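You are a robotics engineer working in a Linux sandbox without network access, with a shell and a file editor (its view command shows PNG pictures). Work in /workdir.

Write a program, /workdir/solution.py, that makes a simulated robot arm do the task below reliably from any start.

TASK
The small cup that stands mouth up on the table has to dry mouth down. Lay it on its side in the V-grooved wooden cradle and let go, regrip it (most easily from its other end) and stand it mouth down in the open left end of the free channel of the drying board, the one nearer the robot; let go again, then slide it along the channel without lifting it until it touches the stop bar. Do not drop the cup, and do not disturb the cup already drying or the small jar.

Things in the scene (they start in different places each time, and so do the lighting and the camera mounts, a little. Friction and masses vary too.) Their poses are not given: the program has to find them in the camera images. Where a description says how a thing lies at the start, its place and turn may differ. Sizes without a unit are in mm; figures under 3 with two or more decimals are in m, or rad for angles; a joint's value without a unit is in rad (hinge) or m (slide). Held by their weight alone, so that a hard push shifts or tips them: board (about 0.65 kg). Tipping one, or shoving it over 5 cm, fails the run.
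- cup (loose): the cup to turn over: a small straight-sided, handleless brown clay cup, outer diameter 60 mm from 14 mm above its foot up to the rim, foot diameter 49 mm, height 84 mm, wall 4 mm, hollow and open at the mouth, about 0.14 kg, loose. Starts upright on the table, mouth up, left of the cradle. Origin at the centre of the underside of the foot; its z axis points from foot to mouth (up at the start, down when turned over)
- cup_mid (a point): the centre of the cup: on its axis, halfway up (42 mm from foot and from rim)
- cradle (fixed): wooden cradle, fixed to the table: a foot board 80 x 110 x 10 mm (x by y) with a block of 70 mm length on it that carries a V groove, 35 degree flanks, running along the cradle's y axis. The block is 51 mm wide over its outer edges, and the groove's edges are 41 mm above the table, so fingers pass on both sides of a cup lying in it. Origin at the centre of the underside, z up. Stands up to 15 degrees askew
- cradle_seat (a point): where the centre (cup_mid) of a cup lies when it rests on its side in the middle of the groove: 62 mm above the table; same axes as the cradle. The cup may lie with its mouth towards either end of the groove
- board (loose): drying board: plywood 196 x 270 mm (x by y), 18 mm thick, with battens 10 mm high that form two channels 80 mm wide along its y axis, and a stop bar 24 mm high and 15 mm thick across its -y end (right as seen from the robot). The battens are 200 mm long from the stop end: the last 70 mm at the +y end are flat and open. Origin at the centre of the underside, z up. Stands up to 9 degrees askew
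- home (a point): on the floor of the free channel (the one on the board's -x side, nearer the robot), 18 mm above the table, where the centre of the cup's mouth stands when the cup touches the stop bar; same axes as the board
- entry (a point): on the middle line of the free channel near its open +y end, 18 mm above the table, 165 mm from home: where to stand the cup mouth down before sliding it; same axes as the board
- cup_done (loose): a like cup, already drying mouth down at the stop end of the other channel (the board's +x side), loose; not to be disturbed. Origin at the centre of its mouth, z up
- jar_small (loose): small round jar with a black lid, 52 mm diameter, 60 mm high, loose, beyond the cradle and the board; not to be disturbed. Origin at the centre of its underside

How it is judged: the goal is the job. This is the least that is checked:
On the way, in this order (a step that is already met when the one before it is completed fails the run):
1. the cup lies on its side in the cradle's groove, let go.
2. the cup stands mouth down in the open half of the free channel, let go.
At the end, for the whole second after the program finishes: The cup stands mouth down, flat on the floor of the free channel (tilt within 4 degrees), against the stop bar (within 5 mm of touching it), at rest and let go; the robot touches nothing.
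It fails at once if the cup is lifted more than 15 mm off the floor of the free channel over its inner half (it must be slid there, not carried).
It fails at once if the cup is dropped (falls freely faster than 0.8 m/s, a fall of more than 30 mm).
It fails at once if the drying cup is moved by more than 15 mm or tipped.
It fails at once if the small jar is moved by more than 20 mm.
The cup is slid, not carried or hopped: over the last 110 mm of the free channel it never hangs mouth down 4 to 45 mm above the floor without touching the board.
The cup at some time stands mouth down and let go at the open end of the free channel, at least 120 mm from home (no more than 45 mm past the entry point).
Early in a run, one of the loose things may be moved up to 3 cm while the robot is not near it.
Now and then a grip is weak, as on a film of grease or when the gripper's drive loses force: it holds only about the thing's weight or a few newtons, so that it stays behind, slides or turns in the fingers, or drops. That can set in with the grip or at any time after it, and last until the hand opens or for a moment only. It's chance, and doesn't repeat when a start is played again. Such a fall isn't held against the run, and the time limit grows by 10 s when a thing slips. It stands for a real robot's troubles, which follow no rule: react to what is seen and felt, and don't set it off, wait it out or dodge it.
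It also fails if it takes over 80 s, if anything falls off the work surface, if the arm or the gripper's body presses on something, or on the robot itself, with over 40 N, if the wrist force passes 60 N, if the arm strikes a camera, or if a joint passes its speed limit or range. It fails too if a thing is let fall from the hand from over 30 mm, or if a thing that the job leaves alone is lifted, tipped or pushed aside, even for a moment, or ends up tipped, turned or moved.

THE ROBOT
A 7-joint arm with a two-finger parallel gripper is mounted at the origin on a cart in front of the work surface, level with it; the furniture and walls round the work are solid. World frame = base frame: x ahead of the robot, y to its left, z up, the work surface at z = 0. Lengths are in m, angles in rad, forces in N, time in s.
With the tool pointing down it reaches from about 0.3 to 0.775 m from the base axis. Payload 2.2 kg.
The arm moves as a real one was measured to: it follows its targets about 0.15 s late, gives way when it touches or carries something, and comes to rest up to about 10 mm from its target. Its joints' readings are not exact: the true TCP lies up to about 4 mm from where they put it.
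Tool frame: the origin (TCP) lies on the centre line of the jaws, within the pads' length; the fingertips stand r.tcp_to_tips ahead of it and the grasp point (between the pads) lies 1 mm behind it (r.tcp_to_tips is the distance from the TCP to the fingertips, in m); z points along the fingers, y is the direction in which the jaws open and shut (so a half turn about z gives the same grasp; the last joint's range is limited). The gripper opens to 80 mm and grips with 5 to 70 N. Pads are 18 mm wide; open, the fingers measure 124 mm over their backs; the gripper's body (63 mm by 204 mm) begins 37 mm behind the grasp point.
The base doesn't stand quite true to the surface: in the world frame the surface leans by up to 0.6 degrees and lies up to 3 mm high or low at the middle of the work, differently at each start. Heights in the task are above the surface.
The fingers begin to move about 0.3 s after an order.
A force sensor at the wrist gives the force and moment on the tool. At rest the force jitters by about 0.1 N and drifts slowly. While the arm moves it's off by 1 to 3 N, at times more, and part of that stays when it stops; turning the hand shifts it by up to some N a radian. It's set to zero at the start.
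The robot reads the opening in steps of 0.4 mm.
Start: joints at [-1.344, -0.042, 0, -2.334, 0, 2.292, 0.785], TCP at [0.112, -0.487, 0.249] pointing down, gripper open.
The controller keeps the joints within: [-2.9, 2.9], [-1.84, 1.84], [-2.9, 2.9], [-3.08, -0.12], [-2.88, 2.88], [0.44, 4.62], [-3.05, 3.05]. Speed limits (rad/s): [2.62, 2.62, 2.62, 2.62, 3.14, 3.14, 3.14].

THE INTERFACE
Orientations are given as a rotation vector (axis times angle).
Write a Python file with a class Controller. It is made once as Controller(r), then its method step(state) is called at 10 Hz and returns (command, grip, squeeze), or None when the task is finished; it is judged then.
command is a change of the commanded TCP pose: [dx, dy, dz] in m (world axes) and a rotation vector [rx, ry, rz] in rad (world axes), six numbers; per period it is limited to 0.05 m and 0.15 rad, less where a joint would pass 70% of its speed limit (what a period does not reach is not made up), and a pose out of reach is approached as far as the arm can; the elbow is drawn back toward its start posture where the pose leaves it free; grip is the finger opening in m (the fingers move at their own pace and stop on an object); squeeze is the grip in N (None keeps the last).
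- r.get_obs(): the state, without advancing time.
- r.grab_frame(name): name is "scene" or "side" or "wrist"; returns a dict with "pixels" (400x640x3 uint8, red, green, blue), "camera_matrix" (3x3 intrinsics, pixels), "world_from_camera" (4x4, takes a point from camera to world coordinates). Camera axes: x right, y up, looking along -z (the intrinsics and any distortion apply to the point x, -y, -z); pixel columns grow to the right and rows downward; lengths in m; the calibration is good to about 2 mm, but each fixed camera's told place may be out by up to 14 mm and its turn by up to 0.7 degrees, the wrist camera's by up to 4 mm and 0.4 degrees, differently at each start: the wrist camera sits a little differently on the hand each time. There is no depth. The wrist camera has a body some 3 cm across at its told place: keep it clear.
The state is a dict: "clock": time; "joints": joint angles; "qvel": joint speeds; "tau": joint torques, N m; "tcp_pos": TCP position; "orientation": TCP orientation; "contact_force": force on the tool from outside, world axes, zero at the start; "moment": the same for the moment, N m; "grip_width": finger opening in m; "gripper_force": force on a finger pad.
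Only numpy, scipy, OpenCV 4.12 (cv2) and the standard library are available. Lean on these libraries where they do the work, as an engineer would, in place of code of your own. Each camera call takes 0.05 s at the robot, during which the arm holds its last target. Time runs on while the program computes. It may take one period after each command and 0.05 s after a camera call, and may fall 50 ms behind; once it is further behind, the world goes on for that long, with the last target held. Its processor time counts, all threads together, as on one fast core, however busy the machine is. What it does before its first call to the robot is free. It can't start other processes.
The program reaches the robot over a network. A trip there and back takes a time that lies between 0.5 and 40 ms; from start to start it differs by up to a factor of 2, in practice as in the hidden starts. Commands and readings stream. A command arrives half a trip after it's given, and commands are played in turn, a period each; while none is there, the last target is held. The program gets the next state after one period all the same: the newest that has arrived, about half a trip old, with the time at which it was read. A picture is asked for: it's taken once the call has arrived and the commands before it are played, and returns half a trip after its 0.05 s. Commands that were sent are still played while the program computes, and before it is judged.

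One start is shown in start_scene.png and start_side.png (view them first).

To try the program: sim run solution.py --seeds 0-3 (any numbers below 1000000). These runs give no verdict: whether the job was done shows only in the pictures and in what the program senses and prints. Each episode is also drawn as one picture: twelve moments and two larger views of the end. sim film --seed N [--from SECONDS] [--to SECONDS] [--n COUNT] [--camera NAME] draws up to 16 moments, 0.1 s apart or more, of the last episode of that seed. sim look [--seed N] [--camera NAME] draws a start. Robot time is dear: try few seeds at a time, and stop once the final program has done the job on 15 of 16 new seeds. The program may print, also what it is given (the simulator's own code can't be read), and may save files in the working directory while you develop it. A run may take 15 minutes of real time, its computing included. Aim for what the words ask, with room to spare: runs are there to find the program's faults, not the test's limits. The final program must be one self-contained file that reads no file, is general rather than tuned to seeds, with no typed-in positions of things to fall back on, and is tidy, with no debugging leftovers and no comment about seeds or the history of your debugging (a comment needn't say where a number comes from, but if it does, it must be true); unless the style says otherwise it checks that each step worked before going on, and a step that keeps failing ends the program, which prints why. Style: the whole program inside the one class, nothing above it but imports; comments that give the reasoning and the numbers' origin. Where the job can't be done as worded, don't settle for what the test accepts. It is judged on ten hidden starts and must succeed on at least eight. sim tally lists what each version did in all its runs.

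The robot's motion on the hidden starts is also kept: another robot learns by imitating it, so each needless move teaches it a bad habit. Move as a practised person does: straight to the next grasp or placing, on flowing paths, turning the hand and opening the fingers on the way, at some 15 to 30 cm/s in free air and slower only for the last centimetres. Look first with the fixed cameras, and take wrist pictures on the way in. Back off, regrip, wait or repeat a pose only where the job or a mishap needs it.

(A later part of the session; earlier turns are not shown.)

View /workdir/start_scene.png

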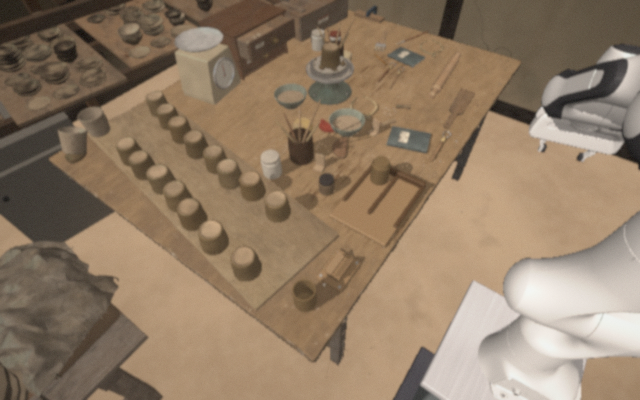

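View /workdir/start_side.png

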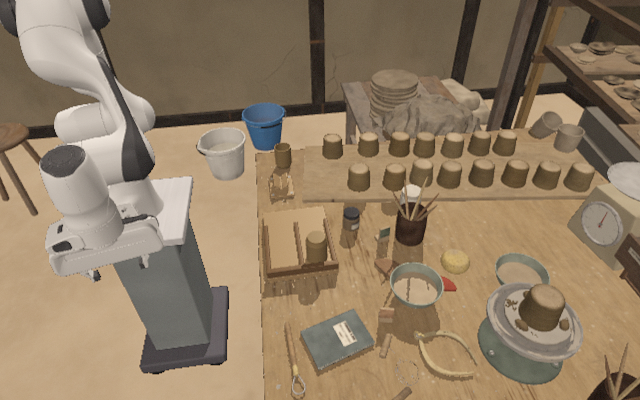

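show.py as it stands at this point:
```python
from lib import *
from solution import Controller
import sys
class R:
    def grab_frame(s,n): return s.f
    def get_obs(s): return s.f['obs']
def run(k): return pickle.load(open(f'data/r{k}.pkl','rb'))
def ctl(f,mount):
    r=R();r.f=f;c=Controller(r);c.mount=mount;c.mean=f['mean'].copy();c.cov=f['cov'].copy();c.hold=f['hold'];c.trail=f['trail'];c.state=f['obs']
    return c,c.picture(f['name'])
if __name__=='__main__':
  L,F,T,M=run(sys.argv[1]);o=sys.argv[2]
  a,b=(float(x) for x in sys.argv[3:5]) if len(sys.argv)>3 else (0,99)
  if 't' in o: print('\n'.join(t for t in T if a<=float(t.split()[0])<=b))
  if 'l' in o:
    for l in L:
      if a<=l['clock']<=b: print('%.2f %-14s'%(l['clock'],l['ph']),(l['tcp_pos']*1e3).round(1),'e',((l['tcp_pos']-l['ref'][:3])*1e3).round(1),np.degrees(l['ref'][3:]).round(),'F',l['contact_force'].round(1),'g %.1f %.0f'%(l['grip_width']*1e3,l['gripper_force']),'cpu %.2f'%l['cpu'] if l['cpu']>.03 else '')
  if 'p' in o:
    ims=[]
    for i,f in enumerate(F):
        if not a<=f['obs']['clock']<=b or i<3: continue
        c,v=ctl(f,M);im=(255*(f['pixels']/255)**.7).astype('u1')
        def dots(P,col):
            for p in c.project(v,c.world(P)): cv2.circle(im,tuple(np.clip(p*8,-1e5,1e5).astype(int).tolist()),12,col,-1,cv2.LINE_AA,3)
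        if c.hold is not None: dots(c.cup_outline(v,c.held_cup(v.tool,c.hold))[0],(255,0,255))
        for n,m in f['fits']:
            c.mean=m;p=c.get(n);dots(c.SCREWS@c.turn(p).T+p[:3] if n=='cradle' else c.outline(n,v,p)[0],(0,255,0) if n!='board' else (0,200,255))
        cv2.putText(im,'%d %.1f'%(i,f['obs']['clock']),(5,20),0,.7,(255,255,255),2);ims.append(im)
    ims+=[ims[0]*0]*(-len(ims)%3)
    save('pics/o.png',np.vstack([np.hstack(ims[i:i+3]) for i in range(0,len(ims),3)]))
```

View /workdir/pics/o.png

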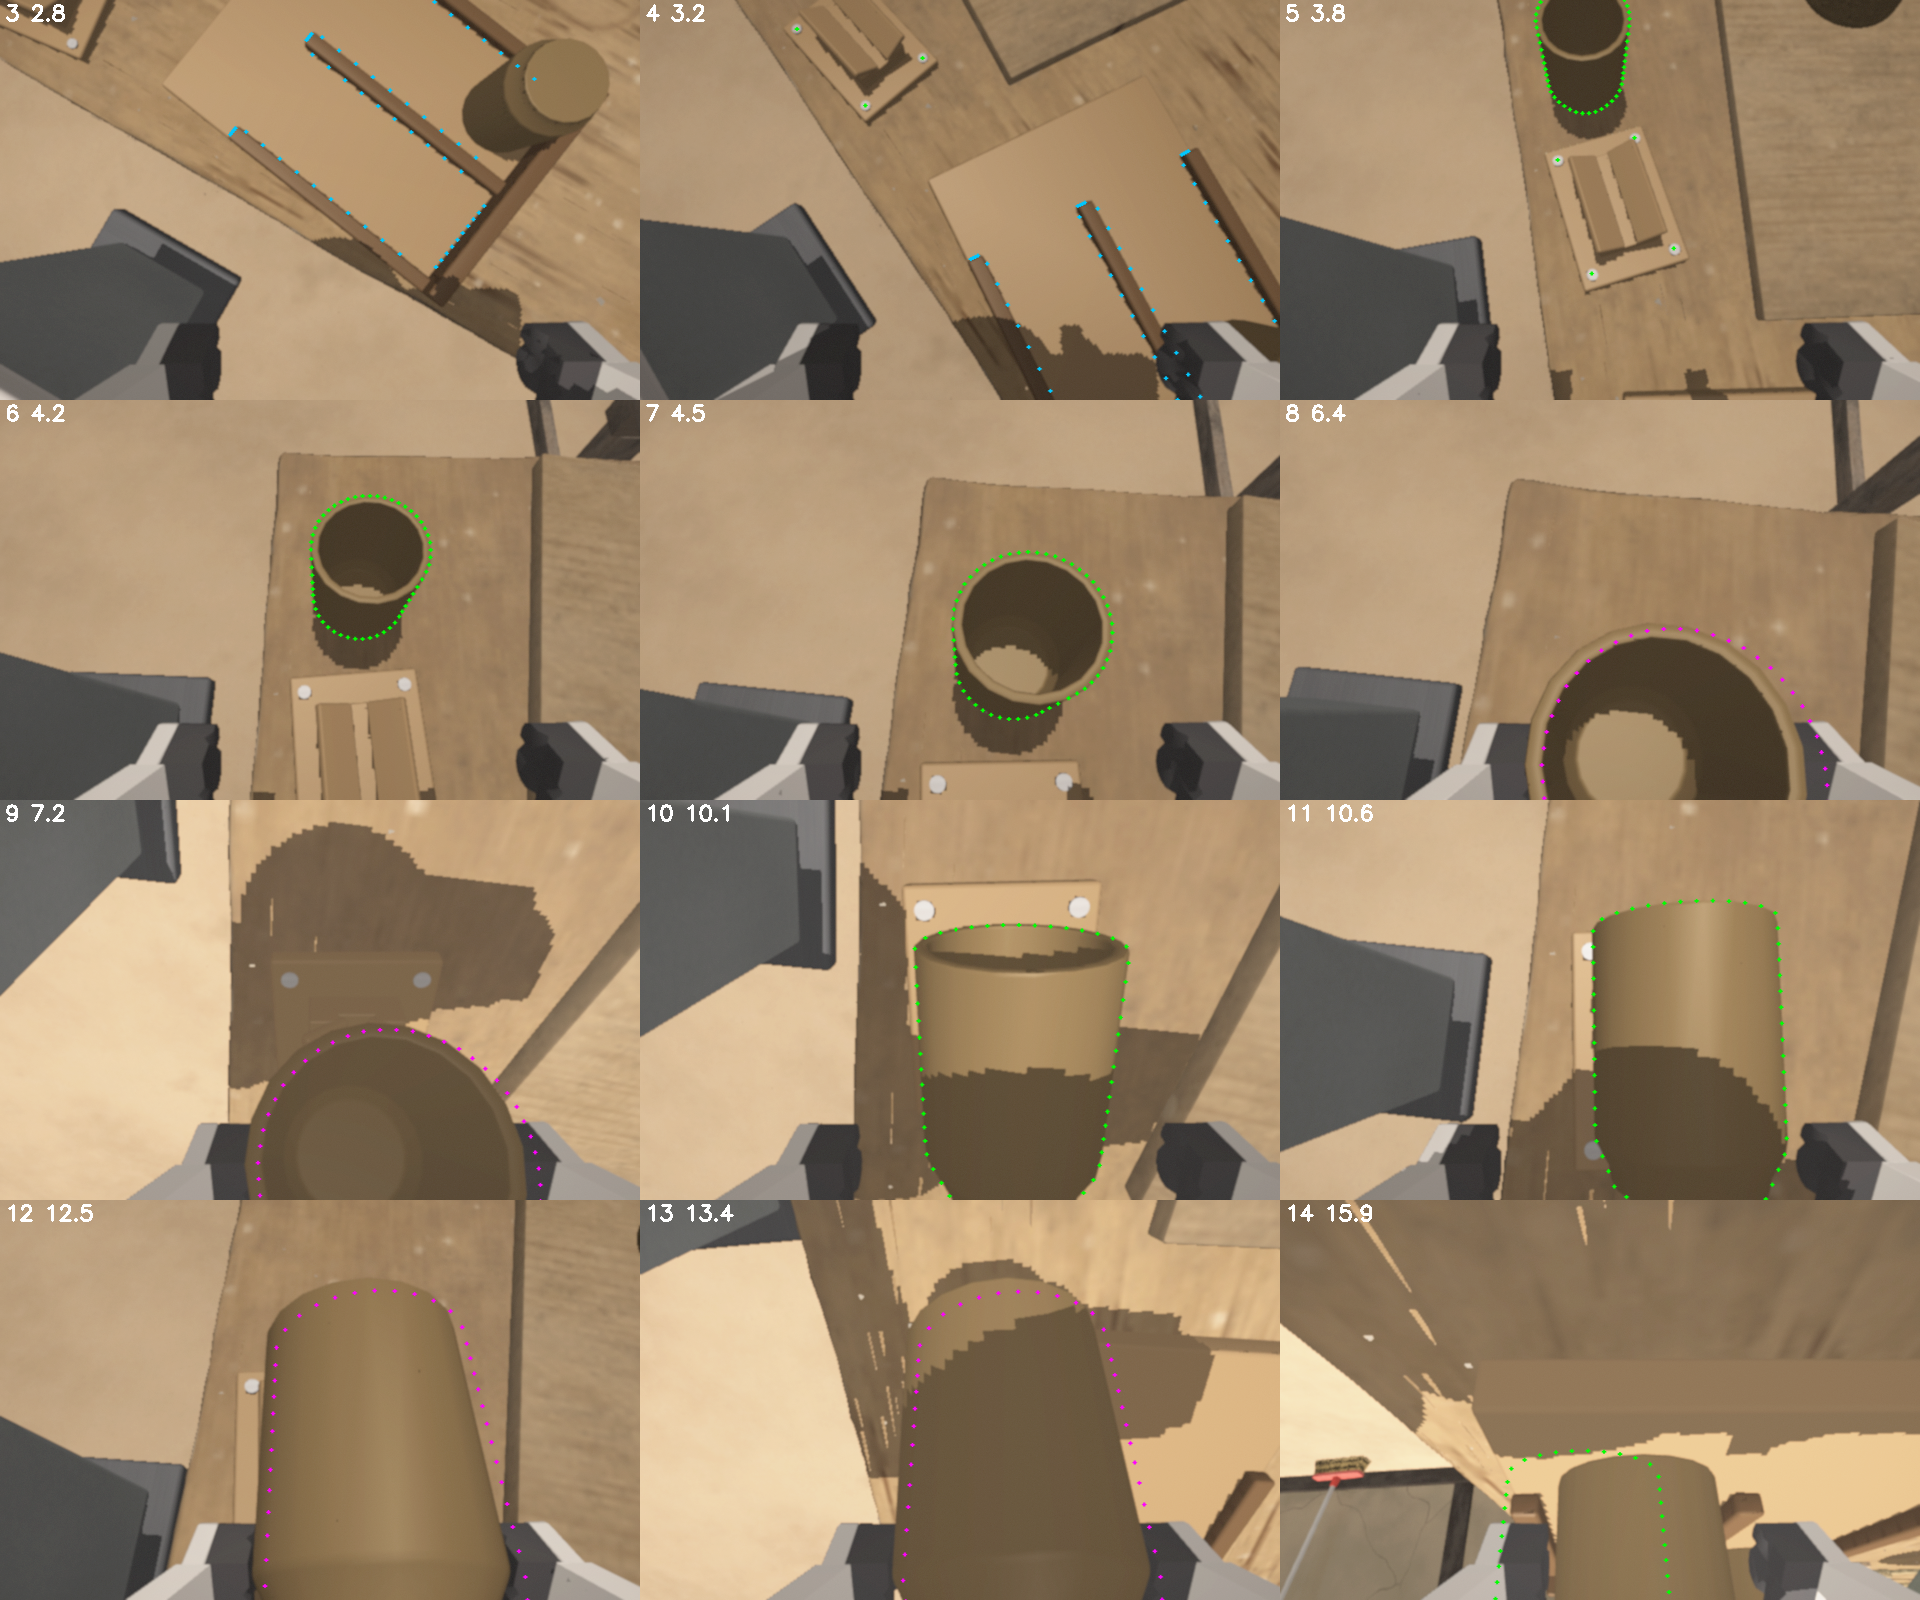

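```bash
cd /workdir; python3 -c "
from show import *
L,F,T,M=run(0);rows=[]
for i in (14,13,9,3):
  c,v=ctl(F[i],M)
  f=lambda a,s:np.repeat(np.clip(128+(a-np.median(a))*s,0,255).astype('u1')[...,None],3,2)
  rows.append(np.hstack([F[i]['pixels'],f(v.cup,1200),f(v.grey,400)]))
save('pics/o.png',cv2.resize(np.vstack(rows),None,fx=.8,fy=.8,interpolation=cv2.INTER_AREA))
im=F[14]['pixels'].astype(float)
for n,(y,x) in dict(cup=(320,360),lit=(275,480),lit2=(275,240),shade=(200,360),tab=(80,400),batt=(305,455)).items():
  p=im[y-4:y+4,x-4:x+4].mean((0,1));l=np.log(p+1);print(n,p,l[1]-l[0],l[2]-l[0],l[1]-l[0]-.45*(l[2]-l[0]))
for l in L:
  if np.abs(l['qvel']).max()>1.6: print(l['clock'],l['qvel'],l['joints'])
"
```

View /workdir/pics/o.png

View /workdir/pics/film_16_0.png

```text
cup [111.9375  85.9688  52.7969] -0.26128570962628306 -0.741619188373595 0.0724429251418347
lit [232.0781 186.8125 121.8594] -0.2159295730647317 -0.640333289162414 0.07222040705835464
lit2 [232.875  188.0156 122.7656] -0.2129571009940774 -0.6363971284896461 0.07342160682626336
shade [117.0781  87.1562  57.1094] -0.2922356734587783 -0.7090194710956501 0.02682308853426424
tab [109.0781  83.2656  56.6094] -0.2672163289955538 -0.6475050260986359 0.024160932748832353
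batt [70.5625 49.4844 32.8594] -0.34890731128373265 -0.7483552755718716 -0.012147437276390394
6.5667 [ 0.4502 -0.2885 -0.3367 -0.251  -1.6814  0.3779  1.5766] [-0.0467  0.1735  0.2685 -2.4915  0.6473  2.6065 -1.2613]
6.6667 [ 0.461  -0.1739 -0.4203 -0.1573 -2.0768  0.2218  1.8829] [-0.0011  0.1508  0.2297 -2.5123  0.4555  2.6368 -1.0857]
6.7667 [ 0.4655 -0.0864 -0.4369 -0.0565 -2.1761  0.0109  1.9604] [ 0.0453  0.1379  0.1865 -2.5228  0.2419  2.6481 -0.8925]
6.8667 [ 0.4707 -0.0125 -0.4273 -0.0099 -2.1859  0.0009  1.9835] [ 0.0922  0.1327  0.1432 -2.5257  0.024   2.6482 -0.6953]
6.9667 [ 0.4997 -0.0008 -0.4119  0.0004 -2.1527 -0.2645  1.9719] [ 0.1407  0.1326  0.1012 -2.5259 -0.1943  2.6382 -0.497 ]
7.0667 [ 0.4894  0.0043 -0.3271  0.0492 -1.8499 -0.6026  1.747 ] [ 0.1902  0.1327  0.0646 -2.5241 -0.3948  2.5937 -0.3106]
9.7333 [-0.6482 -0.3492  0.0638 -0.411   1.5267  0.9423 -1.7989] [ 0.3639  0.2083 -0.1964 -2.4947 -0.66    2.5565 -0.1307]
9.8333 [-0.6715 -0.2023  0.3071 -0.2941  1.9562  0.6298 -2.069 ] [ 0.2977  0.1809 -0.1775 -2.5303 -0.4836  2.6354 -0.3261]
9.9333 [-0.6718 -0.0922  0.4764 -0.1442  2.1482  0.2708 -2.148 ] [ 0.2305  0.1663 -0.1373 -2.5519 -0.2766  2.6795 -0.5379]
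10.0333 [-0.693  -0.0092  0.5365 -0.0048  2.1942 -0.005  -2.1688] [ 0.1624  0.1615 -0.0859 -2.5587 -0.0588  2.6907 -0.7536]
10.4 [-0.6338  0.1147  0.1968  0.2391  1.3928 -0.8389 -1.6064] [-0.0618  0.1667  0.052  -2.5407  0.5407  2.5941 -1.3813]
12.925 [ 0.3353 -0.1116 -0.3239 -0.1433 -1.7799  0.5669  1.6751] [-0.3046  0.1502  0.1254 -2.4577  0.3623  2.5092 -1.2708]
13.025 [ 0.362  -0.0463 -0.391  -0.0722 -2.0707  0.3441  1.9275] [-0.2696  0.1421  0.0895 -2.4685  0.1677  2.5548 -1.089 ]
13.125 [ 0.3838 -0.0047 -0.4352 -0.0035 -2.1597  0.075   2.0149] [-0.2323  0.1407  0.0481 -2.4717 -0.045   2.5756 -0.8909]
13.225 [ 0.4093  0.0086 -0.4616 -0.002  -2.1299  0.0018  1.9995] [-0.1924  0.1409  0.0033 -2.4717 -0.2605  2.5767 -0.6893]
13.325 [ 0.4114  0.1152 -0.4301  0.0563 -1.9015 -0.1858  1.8335] [-0.1512  0.1464 -0.0416 -2.4705 -0.4626  2.5718 -0.4969]
```

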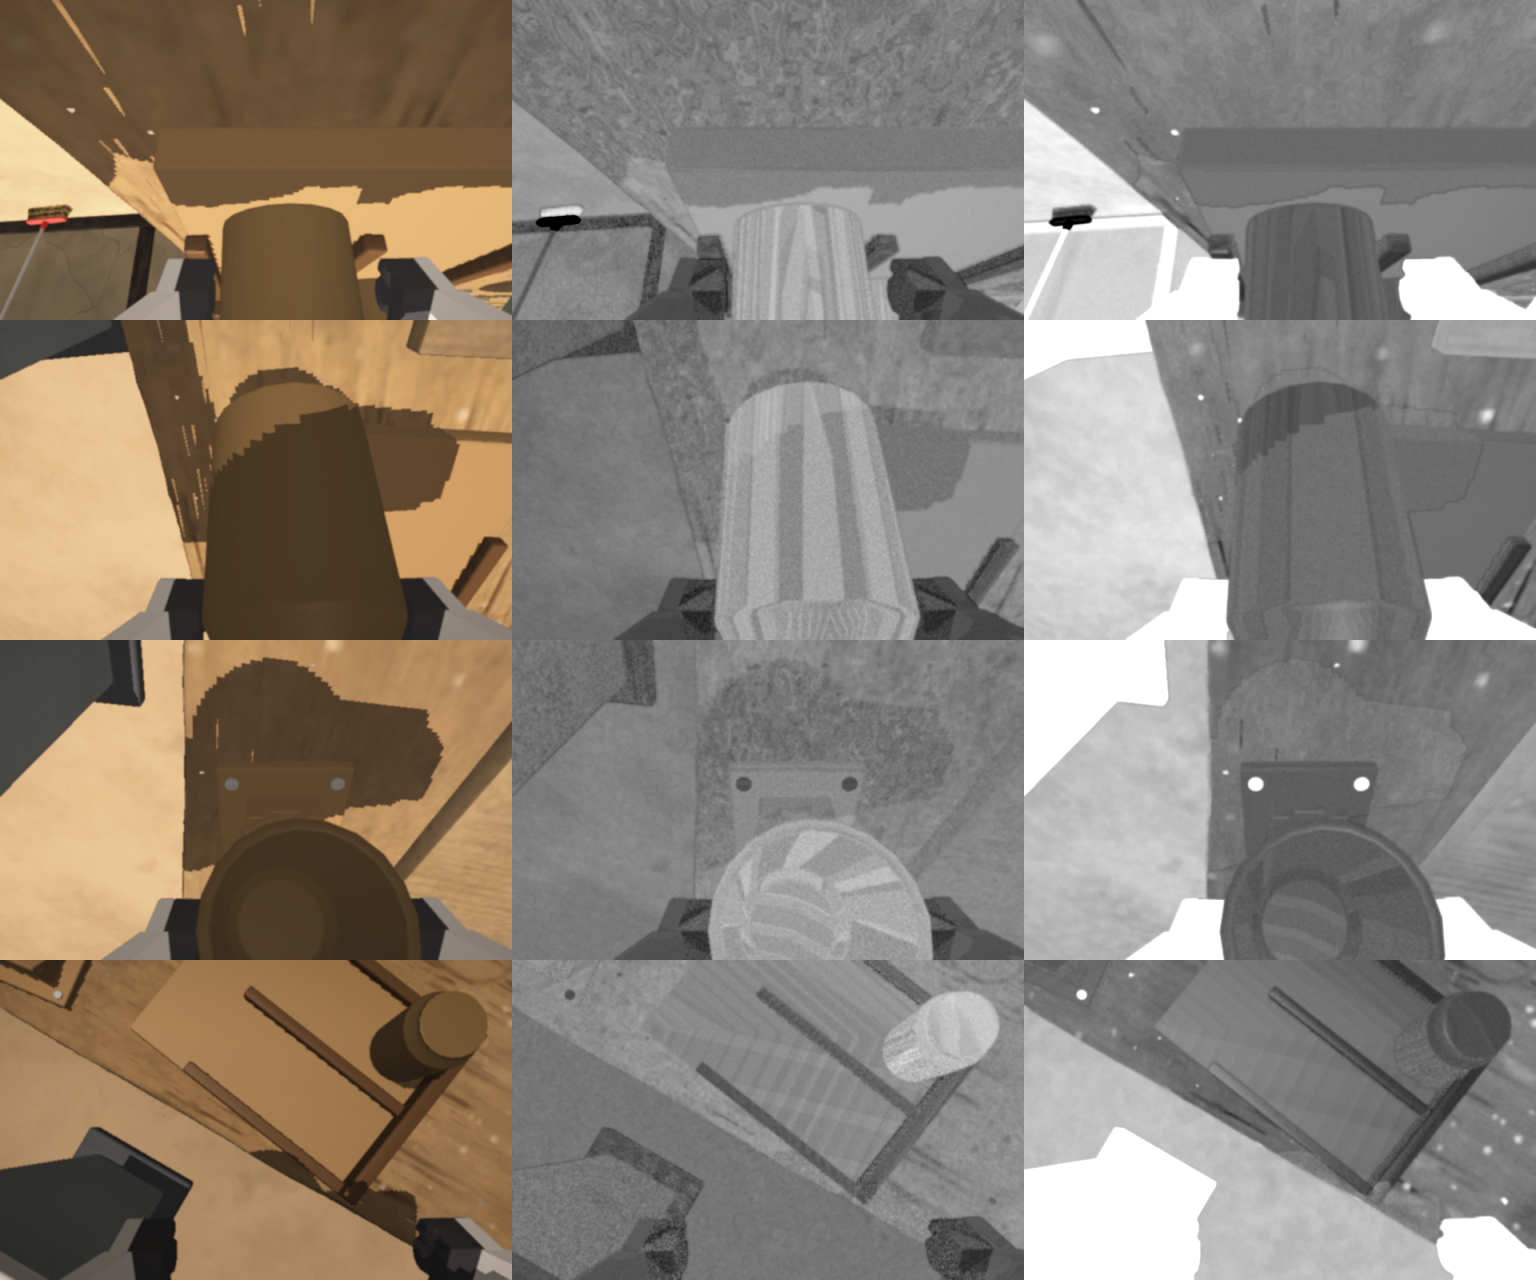

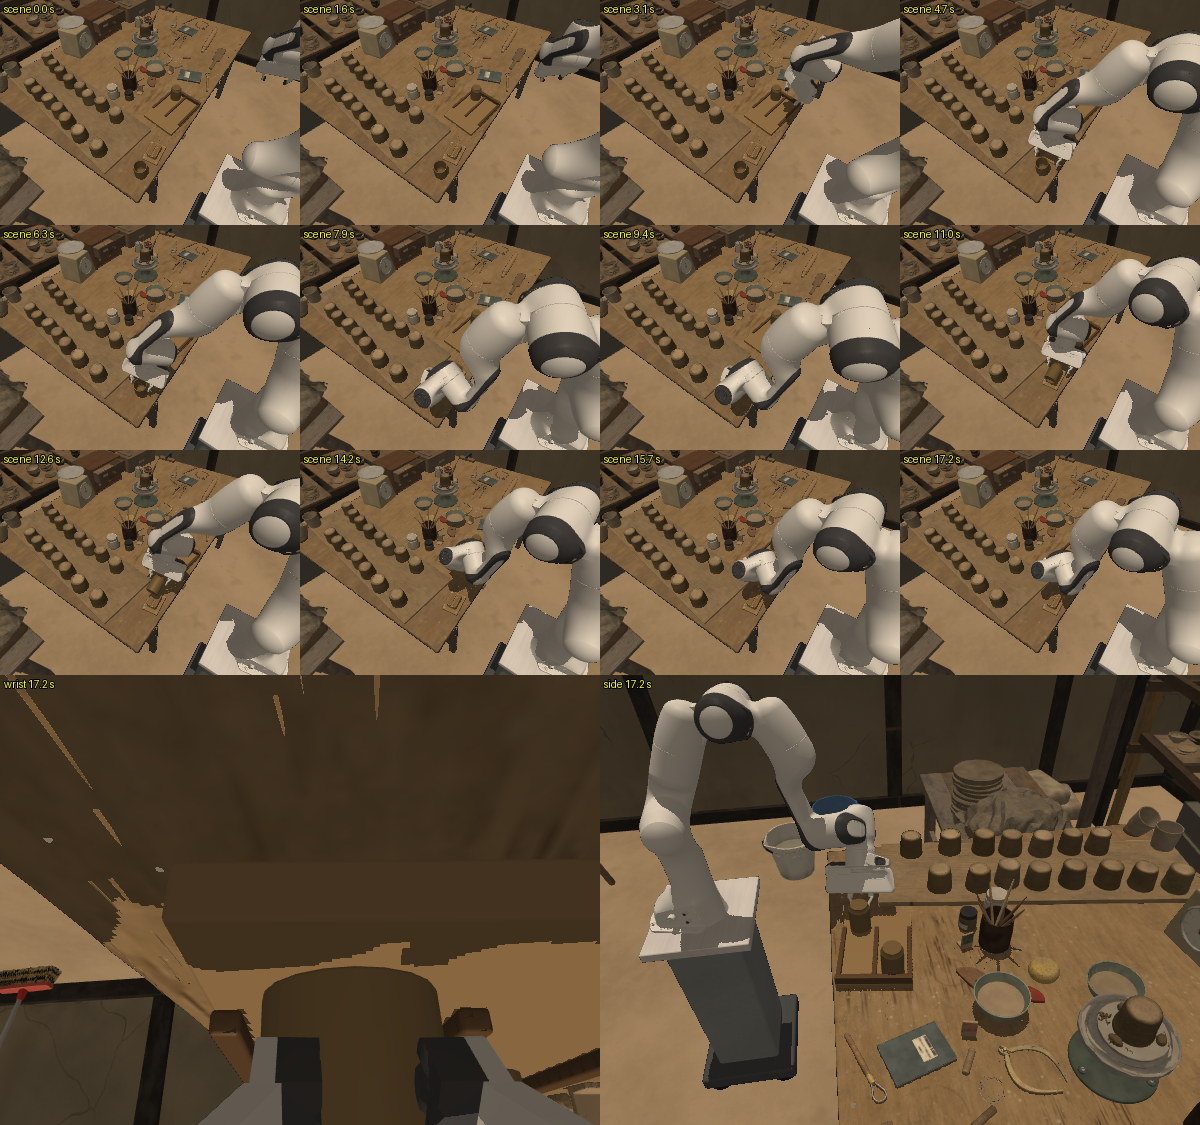

